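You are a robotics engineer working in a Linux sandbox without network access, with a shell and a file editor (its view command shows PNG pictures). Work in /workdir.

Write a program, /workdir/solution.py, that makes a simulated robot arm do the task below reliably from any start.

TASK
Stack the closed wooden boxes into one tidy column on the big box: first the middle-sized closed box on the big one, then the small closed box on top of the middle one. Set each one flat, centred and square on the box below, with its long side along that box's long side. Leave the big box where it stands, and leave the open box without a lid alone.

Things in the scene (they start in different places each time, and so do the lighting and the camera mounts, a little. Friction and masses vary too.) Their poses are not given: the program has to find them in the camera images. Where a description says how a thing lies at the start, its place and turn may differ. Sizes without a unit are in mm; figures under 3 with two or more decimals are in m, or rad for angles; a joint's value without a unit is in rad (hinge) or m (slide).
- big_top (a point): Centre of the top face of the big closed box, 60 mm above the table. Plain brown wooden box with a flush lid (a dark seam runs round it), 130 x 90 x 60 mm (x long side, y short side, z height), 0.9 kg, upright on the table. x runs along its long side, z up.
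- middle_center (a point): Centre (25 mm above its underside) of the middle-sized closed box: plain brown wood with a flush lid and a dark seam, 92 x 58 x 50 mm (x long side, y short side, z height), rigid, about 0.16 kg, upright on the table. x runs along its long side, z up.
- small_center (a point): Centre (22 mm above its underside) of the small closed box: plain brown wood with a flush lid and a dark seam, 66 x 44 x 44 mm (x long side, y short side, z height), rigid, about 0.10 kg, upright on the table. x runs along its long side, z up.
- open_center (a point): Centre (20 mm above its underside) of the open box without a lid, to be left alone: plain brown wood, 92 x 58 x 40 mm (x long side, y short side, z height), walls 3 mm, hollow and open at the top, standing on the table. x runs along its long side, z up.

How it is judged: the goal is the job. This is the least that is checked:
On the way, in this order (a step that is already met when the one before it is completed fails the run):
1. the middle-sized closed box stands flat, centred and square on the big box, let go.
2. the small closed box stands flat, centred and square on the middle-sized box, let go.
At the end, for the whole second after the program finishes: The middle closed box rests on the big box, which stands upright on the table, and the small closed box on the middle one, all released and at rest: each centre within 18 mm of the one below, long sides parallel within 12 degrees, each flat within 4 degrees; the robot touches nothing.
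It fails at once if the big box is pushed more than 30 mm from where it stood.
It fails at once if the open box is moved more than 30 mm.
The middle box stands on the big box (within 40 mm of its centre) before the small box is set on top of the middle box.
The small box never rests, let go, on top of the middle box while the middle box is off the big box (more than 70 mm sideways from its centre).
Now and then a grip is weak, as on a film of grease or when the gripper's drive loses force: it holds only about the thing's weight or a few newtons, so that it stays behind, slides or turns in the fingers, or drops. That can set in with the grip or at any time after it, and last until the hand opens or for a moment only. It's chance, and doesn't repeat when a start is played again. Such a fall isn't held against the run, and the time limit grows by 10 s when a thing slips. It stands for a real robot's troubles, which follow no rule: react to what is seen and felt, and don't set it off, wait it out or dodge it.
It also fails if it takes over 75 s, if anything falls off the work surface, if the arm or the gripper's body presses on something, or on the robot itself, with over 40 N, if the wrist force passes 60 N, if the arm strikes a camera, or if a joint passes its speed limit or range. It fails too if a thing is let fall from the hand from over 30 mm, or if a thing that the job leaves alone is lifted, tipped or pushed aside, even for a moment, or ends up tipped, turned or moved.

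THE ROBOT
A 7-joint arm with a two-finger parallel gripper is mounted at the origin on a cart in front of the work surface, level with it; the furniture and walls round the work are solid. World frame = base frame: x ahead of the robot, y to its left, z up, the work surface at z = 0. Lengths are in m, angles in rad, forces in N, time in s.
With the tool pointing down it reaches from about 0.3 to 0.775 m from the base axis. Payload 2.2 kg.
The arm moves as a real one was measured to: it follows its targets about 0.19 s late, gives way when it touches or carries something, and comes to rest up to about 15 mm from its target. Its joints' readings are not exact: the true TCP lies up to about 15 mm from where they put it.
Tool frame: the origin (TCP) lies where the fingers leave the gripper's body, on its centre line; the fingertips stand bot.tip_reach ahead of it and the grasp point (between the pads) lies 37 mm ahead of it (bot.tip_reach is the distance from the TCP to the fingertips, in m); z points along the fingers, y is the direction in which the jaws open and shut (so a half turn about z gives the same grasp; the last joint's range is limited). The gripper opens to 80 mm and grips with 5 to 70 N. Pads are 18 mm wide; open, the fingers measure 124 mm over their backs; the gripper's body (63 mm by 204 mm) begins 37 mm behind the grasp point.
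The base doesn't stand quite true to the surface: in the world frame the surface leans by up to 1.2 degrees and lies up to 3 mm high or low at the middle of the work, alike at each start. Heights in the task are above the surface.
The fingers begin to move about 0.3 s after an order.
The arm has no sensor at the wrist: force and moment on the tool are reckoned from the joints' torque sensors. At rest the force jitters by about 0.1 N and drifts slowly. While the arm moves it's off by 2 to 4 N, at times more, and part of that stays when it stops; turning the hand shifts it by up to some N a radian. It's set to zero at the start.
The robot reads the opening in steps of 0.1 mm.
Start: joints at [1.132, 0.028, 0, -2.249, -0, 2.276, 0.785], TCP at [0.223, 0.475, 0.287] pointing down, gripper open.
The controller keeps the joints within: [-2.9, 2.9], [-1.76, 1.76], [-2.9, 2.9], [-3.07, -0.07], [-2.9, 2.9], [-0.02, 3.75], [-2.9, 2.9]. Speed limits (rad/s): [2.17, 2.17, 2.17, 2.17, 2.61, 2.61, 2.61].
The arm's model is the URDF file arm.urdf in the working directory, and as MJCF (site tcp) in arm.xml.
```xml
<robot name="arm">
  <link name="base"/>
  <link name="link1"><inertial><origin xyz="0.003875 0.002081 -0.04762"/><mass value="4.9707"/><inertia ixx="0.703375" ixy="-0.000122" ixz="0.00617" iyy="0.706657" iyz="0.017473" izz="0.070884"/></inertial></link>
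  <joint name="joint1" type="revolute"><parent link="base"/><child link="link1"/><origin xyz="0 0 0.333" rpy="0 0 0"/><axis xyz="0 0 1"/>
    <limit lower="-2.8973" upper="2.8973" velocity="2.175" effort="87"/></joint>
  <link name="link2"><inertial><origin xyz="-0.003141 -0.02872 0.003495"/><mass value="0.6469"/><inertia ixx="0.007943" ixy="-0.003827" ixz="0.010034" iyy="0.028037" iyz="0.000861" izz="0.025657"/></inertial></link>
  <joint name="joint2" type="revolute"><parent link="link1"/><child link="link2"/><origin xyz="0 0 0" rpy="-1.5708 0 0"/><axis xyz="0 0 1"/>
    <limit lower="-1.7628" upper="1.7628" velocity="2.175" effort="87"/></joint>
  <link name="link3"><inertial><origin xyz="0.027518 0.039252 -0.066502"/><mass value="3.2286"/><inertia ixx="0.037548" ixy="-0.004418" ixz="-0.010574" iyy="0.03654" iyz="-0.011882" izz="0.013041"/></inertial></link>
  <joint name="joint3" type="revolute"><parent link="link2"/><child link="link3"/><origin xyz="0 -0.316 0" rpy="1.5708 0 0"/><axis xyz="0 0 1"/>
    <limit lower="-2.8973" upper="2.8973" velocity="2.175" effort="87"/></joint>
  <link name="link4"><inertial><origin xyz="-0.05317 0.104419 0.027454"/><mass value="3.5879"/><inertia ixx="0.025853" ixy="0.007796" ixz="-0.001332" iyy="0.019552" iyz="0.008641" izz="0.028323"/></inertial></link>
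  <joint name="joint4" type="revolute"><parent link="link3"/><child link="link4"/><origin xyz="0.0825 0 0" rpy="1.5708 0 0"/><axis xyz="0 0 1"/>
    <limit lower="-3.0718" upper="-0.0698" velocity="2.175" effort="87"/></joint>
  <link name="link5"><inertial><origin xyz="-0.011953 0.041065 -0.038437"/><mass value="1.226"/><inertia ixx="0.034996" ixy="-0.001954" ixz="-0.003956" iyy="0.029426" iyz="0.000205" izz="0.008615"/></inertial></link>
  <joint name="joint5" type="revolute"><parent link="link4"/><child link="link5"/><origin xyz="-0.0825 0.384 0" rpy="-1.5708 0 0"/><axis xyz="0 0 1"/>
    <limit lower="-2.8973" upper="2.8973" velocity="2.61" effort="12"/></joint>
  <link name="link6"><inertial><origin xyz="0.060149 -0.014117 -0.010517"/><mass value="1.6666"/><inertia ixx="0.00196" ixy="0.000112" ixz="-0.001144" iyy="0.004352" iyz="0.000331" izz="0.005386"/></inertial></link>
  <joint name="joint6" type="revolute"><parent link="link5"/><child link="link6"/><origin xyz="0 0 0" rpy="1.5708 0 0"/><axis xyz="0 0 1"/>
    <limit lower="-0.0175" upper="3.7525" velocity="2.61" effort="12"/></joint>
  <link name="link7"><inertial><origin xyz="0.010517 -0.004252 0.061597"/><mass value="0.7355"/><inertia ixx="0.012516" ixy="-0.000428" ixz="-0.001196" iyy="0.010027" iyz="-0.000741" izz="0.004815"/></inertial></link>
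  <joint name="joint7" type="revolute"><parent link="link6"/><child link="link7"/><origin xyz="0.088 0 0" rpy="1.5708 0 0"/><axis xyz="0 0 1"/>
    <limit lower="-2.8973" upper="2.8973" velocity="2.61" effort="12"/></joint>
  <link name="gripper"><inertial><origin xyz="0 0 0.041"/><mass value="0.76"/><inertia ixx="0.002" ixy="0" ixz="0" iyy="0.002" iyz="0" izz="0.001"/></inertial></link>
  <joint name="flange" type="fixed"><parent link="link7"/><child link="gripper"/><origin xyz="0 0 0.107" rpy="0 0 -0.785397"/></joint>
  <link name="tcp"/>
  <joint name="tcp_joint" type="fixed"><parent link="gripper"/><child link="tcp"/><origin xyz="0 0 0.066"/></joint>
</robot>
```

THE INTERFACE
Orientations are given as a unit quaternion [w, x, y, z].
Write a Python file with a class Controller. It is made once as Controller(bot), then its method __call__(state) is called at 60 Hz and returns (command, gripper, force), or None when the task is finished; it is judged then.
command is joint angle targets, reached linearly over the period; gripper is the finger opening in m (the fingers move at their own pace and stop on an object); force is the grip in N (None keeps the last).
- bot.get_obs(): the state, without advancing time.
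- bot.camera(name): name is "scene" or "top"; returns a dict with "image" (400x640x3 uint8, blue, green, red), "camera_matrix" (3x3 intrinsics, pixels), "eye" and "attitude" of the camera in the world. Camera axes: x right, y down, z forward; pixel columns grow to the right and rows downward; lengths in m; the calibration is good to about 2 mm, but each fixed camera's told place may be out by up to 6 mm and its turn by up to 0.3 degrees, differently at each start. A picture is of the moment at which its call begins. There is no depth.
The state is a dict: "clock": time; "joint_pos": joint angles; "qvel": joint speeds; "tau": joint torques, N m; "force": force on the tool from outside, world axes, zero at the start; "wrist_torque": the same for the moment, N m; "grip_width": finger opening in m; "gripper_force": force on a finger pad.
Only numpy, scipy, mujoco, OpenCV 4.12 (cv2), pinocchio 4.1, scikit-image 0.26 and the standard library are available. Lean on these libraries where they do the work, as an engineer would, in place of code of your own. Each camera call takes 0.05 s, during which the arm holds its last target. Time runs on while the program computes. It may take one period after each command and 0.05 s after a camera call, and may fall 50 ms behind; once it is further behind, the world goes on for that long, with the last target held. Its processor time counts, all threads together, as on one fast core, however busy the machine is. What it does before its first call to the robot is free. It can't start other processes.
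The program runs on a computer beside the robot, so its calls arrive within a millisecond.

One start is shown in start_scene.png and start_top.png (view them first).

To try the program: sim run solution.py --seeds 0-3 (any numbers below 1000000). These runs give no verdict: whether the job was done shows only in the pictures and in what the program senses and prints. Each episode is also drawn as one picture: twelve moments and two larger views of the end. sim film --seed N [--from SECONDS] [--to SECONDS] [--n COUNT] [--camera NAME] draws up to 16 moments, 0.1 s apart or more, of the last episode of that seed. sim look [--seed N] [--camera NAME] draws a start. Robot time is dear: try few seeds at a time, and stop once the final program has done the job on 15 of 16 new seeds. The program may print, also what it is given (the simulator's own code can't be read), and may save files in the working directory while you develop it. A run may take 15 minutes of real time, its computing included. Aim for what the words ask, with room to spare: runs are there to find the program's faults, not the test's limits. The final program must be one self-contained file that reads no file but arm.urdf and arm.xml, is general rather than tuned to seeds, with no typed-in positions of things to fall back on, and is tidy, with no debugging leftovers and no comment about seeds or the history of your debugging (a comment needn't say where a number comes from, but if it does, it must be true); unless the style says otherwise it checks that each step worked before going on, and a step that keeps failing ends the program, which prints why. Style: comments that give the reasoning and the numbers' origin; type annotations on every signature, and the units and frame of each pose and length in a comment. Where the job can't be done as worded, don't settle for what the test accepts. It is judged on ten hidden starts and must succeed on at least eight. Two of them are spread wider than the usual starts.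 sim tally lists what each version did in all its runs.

View /workdir/start_scene.png

View /workdir/start_top.png

```bash
cd /workdir; ls -la; cat arm.xml; sim --help; nproc; python3 --version
```

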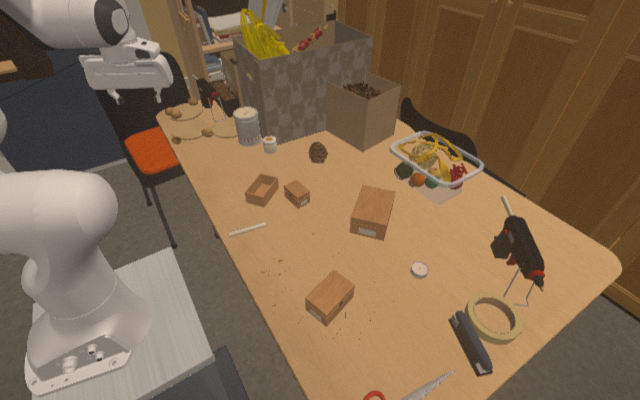

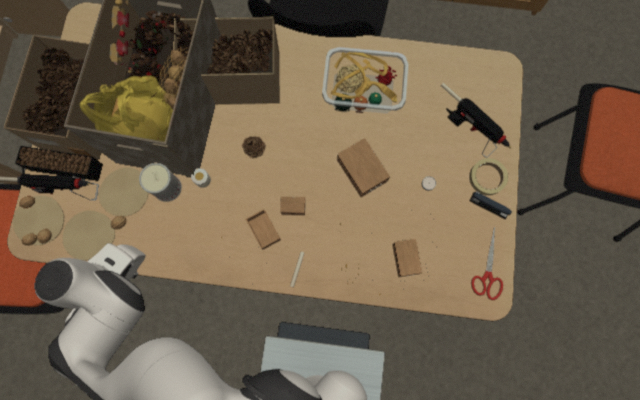

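```text
total 800
drwxr-xr-x  3 agent agent   4096 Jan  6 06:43 .
drwxr-xr-x 23 root  root    4096 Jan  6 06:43 ..
-rw-r--r--  1 agent agent   3570 Jan  1  1970 arm.urdf
-rw-r--r--  1 agent agent   2540 Jan  1  1970 arm.xml
drwxr-xr-x  2 agent agent   4096 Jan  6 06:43 pics
-rw-r--r--  1 agent agent 415030 Jan  1  1970 start_scene.png
-rw-r--r--  1 agent agent 378781 Jan  1  1970 start_top.png
<mujoco model="arm">
  <compiler angle="radian" eulerseq="XYZ"/>
  <worldbody>
    <body name="link1" pos="0 0 0.333" euler="0 0 0">
      <joint name="joint1" axis="0 0 1" range="-2.8973 2.8973" armature="0.254"/>
      <inertial pos="0.003875 0.002081 -0.04762" mass="4.9707" fullinertia="0.703375 0.706657 0.070884 -0.000122 0.00617 0.017473"/>
      <body name="link2" pos="0 0 0" euler="-1.5708 0 0">
        <joint name="joint2" axis="0 0 1" range="-1.7628 1.7628" armature="0.169"/>
        <inertial pos="-0.003141 -0.02872 0.003495" mass="0.6469" fullinertia="0.007943 0.028037 0.025657 -0.003827 0.010034 0.000861"/>
        <body name="link3" pos="0 -0.316 0" euler="1.5708 0 0">
          <joint name="joint3" axis="0 0 1" range="-2.8973 2.8973" armature="0.118"/>
          <inertial pos="0.027518 0.039252 -0.066502" mass="3.2286" fullinertia="0.037548 0.03654 0.013041 -0.004418 -0.010574 -0.011882"/>
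          <body name="link4" pos="0.0825 0 0" euler="1.5708 0 0">
            <joint name="joint4" axis="0 0 1" range="-3.0718 -0.0698" armature="0.106"/>
            <inertial pos="-0.05317 0.104419 0.027454" mass="3.5879" fullinertia="0.025853 0.019552 0.028323 0.007796 -0.001332 0.008641"/>
            <body name="link5" pos="-0.0825 0.384 0" euler="-1.5708 0 0">
              <joint name="joint5" axis="0 0 1" range="-2.8973 2.8973" armature="0.0643"/>
              <inertial pos="-0.011953 0.041065 -0.038437" mass="1.226" fullinertia="0.034996 0.029426 0.008615 -0.001954 -0.003956 0.000205"/>
              <body name="link6" pos="0 0 0" euler="1.5708 0 0">
                <joint name="joint6" axis="0 0 1" range="-0.0175 3.7525" armature="0.0464"/>
                <inertial pos="0.060149 -0.014117 -0.010517" mass="1.6666" fullinertia="0.00196 0.004352 0.005386 0.000112 -0.001144 0.000331"/>
                <body name="link7" pos="0.088 0 0" euler="1.5708 0 0">
                  <joint name="joint7" axis="0 0 1" range="-2.8973 2.8973" armature="0.0324"/>
                  <inertial pos="0.010517 -0.004252 0.061597" mass="0.7355" fullinertia="0.012516 0.010027 0.004815 -0.000428 -0.001196 -0.000741"/>
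                  <body name="gripper" pos="0 0 0.107" euler="0 0 -0.785397">
                    <inertial pos="0 0 0.041" mass="0.76" diaginertia="0.002 0.002 0.001"/>
                    <site name="tcp" pos="0 0 0.066"/>
                  </body>
                </body>
              </body>
            </body>
          </body>
        </body>
      </body>
    </body>
  </worldbody>
</mujoco>usage: sim [-h] {run,look,film,tally} ...

positional arguments:
  {run,look,film,tally}

options:
  -h, --help            show this help message and exit
4
Python 3.13.15
```

```bash
cd /workdir; sim run --help; sim look --help; sim film --help; sim tally; for s in 0 1 2 3; do sim look --seed $s; done; ls pics
```

```text
usage: sim run [-h] [--seeds SEEDS] [--film] program

positional arguments:
  program

options:
  -h, --help     show this help message and exit
  --seeds SEEDS
  --film
usage: sim look [-h] [--seed SEED] [--camera CAMERA]

options:
  -h, --help       show this help message and exit
  --seed SEED
  --camera CAMERA
usage: sim film [-h] [--seed SEED] [--from START] [--to STOP] [--n N]
                [--camera CAMERA]

options:
  -h, --help       show this help message and exit
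  --seed SEED
  --from START
  --to STOP
  --n N
  --camera CAMERA
no runs yet
picture: /workdir/pics/look_1.png
picture: /workdir/pics/look_2.png
picture: /workdir/pics/look_3.png
picture: /workdir/pics/look_4.png
look_1.png
look_2.png
look_3.png
look_4.png
```

View /workdir/pics/look_1.png

View /workdir/pics/look_2.png

```bash
cd /workdir; mkdir -p data; cat > grab.py <<'E'
import numpy as np, pickle, time, os
class Controller:
    def __init__(s,bot):
        s.bot=bot
    def __call__(s,st):
        d={n:s.bot.camera(n) for n in ('scene','top')}
        d2={n:s.bot.camera(n) for n in ('scene','top')}
        print(st, s.bot.tip_reach, [a for a in dir(s.bot) if a[0]!='_'])
        for n in d: print({k:v for k,v in d[n].items() if k!='image'}, (d[n]['image'].astype(float)-d2[n]['image']).std())
        pickle.dump((d,d2),open('data/g_%d.pkl'%(time.time()*1000),'wb'))
        return None
E
time sim run grab.py --seeds 0-1; ls data
```

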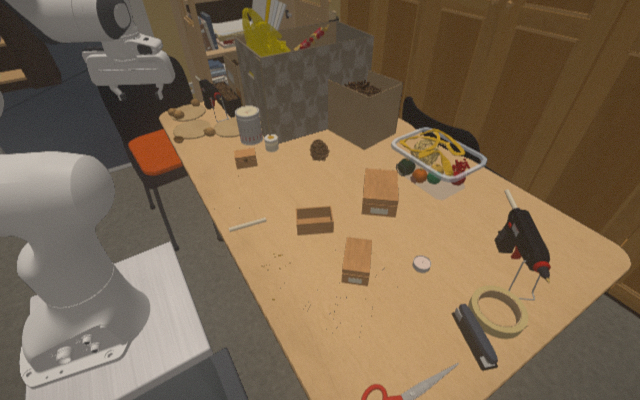

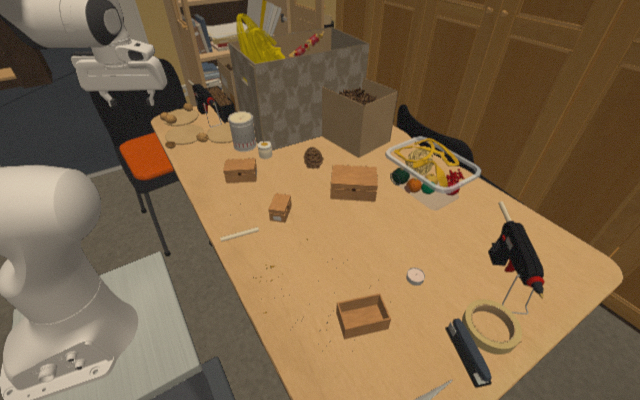

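```text
seed 0: ran (1.5 s)
  peaks (forces smoothed over 0.04 s; joint_speed as a share of its limit): {'wrist_N': 0.05, 'joint_speed': 0.0}
  printed:
    {'clock': 0.0, 'joint_pos': array([ 1.13189250e+00,  2.75938040e-02,  1.14380452e-04, -2.25035144e+00,
           -1.61072378e-07,  2.27630076e+00,  7.85413988e-01]), 'qvel': array([-2.75466153e-03, -1.17151694e-03, -2.33279773e-03,  1.71875979e-05,
            1.35084024e-03,  4.20403580e-03,  3.20343893e-04]), 'tau': array([  0.24310324, -29.30461179,   0.27782222,  21.0493594 ,
             0.46916698,   2.32418621,   0.09977139]), 'force': array([0., 0., 0.]), 'wrist_torque': array([-0.00428245, -0.00277005, -0.00644148]), 'gripper_force': 0.0, 'grip_width': 0.080497} 0.0462 ['MotionError', 'camera', 'get_obs', 'tip_reach']
    {'camera_matrix': array([[330.15232684,   0.        , 316.56686243],
           [  0.        , 330.15232684, 197.05837866],
           [  0.        ,   0.        ,   1.        ]]), 'eye': array([ 0.17861861, -0.51110789,  0.62567815]), 'attitude': array([-0.39897715,  0.87492166, -0.25312399,  0.10610169])} 3.3444027400206475
    {'camera_matrix': array([[502.06435502,   0.        , 322.7793713 ],
           [  0.        , 502.06435502, 197.08737347],
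           [  0.        ,   0.        ,   1.        ]]), 'eye': array([0.25024414, 0.06853321, 1.36601978]), 'attitude': array([ 0.07218514, -0.70182233,  0.70434378, -0.07832347])} 2.5176861438523925
seed 1: ran (1.5 s)
  peaks (forces smoothed over 0.04 s; joint_speed as a share of its limit): {'wrist_N': 0.05, 'joint_speed': 0.0}
  printed:
    {'clock': 0.0, 'joint_pos': array([ 1.13190158e+00,  2.76021321e-02,  1.01707476e-04, -2.25036048e+00,
            2.40596377e-06,  2.27632480e+00,  7.85396026e-01]), 'qvel': array([-0.00235996, -0.00016912,  0.00281683,  0.00235221,  0.00168965,
            0.00215524,  0.00109363]), 'tau': array([  0.24373327, -29.29992374,   0.28007594,  21.05494001,
             0.47334304,   2.32598675,   0.09969798]), 'force': array([0., 0., 0.]), 'wrist_torque': array([ 0.00635652, -0.01454342,  0.00430282]), 'gripper_force': 0.0, 'grip_width': 0.080497} 0.0462 ['MotionError', 'camera', 'get_obs', 'tip_reach']
    {'camera_matrix': array([[330.15232684,   0.        , 316.56686243],
           [  0.        , 330.15232684, 197.05837866],
           [  0.        ,   0.        ,   1.        ]]), 'eye': array([ 0.19477332, -0.49270379,  0.62831361]), 'attitude': array([-0.39854039,  0.8746079 , -0.24974773,  0.1176973 ])} 3.590709428713915
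    {'camera_matrix': array([[502.06435502,   0.        , 322.7793713 ],
           [  0.        , 502.06435502, 197.08737347],
           [  0.        ,   0.        ,   1.        ]]), 'eye': array([0.25004785, 0.05781033, 1.36161249]), 'attitude': array([ 0.06243271, -0.69755194,  0.71026928, -0.07099998])} 2.5416770959859023
2 run
g_1799217894645.pkl
g_1799217895102.pkl

real	0m12.135s
user	0m0.061s
sys	0m0.004s
```

```bash
cd /workdir; cat > z.py <<'E'
import pickle,glob,cv2,numpy as np
f=sorted(glob.glob('data/g_*'))[0]
d,_=pickle.load(open(f,'rb'))
a=cv2.resize(d['scene']['image'][130:310,210:450],None,fx=5,fy=5,interpolation=cv2.INTER_CUBIC)
b=cv2.resize(d['top']['image'][120:300,180:420],None,fx=5,fy=5,interpolation=cv2.INTER_CUBIC)
cv2.imwrite('pics/z.png',np.vstack([a,b]))
E
python3 z.py; ls pics
```

View /workdir/pics/z.png

```text
look_1.png
look_2.png
look_3.png
look_4.png
z.png
```

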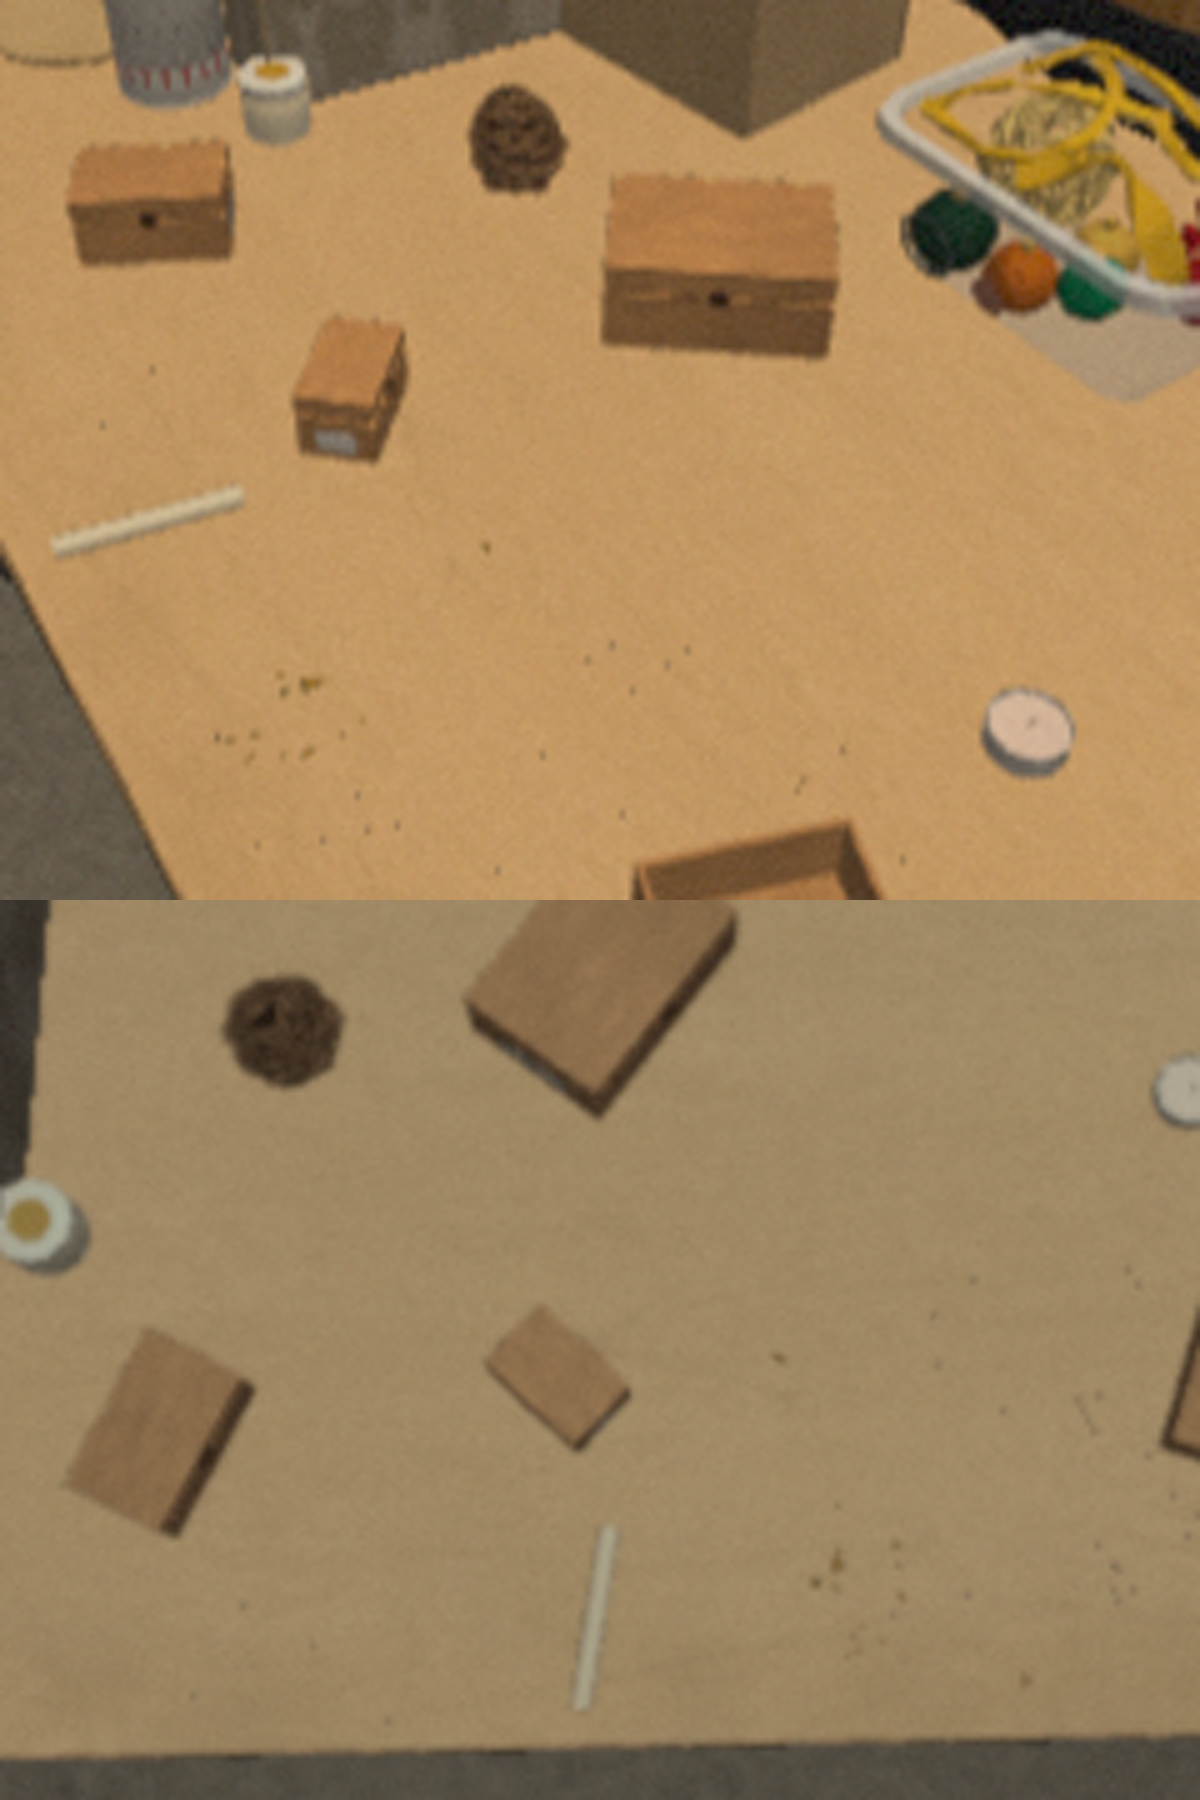

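```bash
cd /workdir; rm data/*; cat > grab.py <<'E'
import pickle
class Controller:
    def __init__(s,bot):
        s.bot=bot
    def __call__(s,st):
        d={n:s.bot.camera(n) for n in ('scene','top')}
        tag='%06d'%(abs(d['top']['eye'][0])*1e6)
        pickle.dump(d,open('data/g_%s.pkl'%tag,'wb')); print(tag)
        return None
E
sim run grab.py --seeds 0-19 > grab.log; grep -v -e peaks -e printed grab.log | paste - - ; cat > z.py <<'E'
import pickle,glob,cv2,numpy as np,re,os
t=open('grab.log').read()
for s,tag in re.findall(r'seed (\d+):.*?printed:\s+(\d+)',t,re.S):
    if os.path.exists(f'data/g_{tag}.pkl'): os.rename(f'data/g_{tag}.pkl',f'data/s{int(s):03d}.pkl')
ims=[pickle.load(open(f,'rb'))['top']['image'][60:320,120:520] for f in sorted(glob.glob('data/s*'))]
cv2.imwrite('pics/z.png',np.vstack([np.hstack(ims[i:i+4]) for i in range(0,20,4)]))
E
python3 z.py
```

View /workdir/pics/z.png

```text
seed 0: ran (1.4 s)	    250244
seed 1: ran (1.4 s)	    250047
seed 2: ran (1.4 s)	    236141
seed 3: ran (1.4 s)	    251422
seed 4: ran (1.4 s)	    251953
seed 5: ran (1.4 s)	    225148
seed 6: ran (1.4 s)	    233054
seed 7: ran (1.4 s)	    250798
seed 8: ran (1.4 s)	    225447
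seed 9: ran (1.4 s)	    221986
seed 10: ran (1.4 s)	    239081
seed 11: ran (1.4 s)	    227588
seed 12: ran (1.4 s)	    231617
seed 13: ran (1.4 s)	    251349
seed 14: ran (1.4 s)	    226415
seed 15: ran (1.4 s)	    230435
seed 16: ran (1.4 s)	    222685
seed 17: ran (1.4 s)	    247353
seed 18: ran (1.4 s)	    221027
seed 19: ran (1.4 s)	    231519
20 run
```

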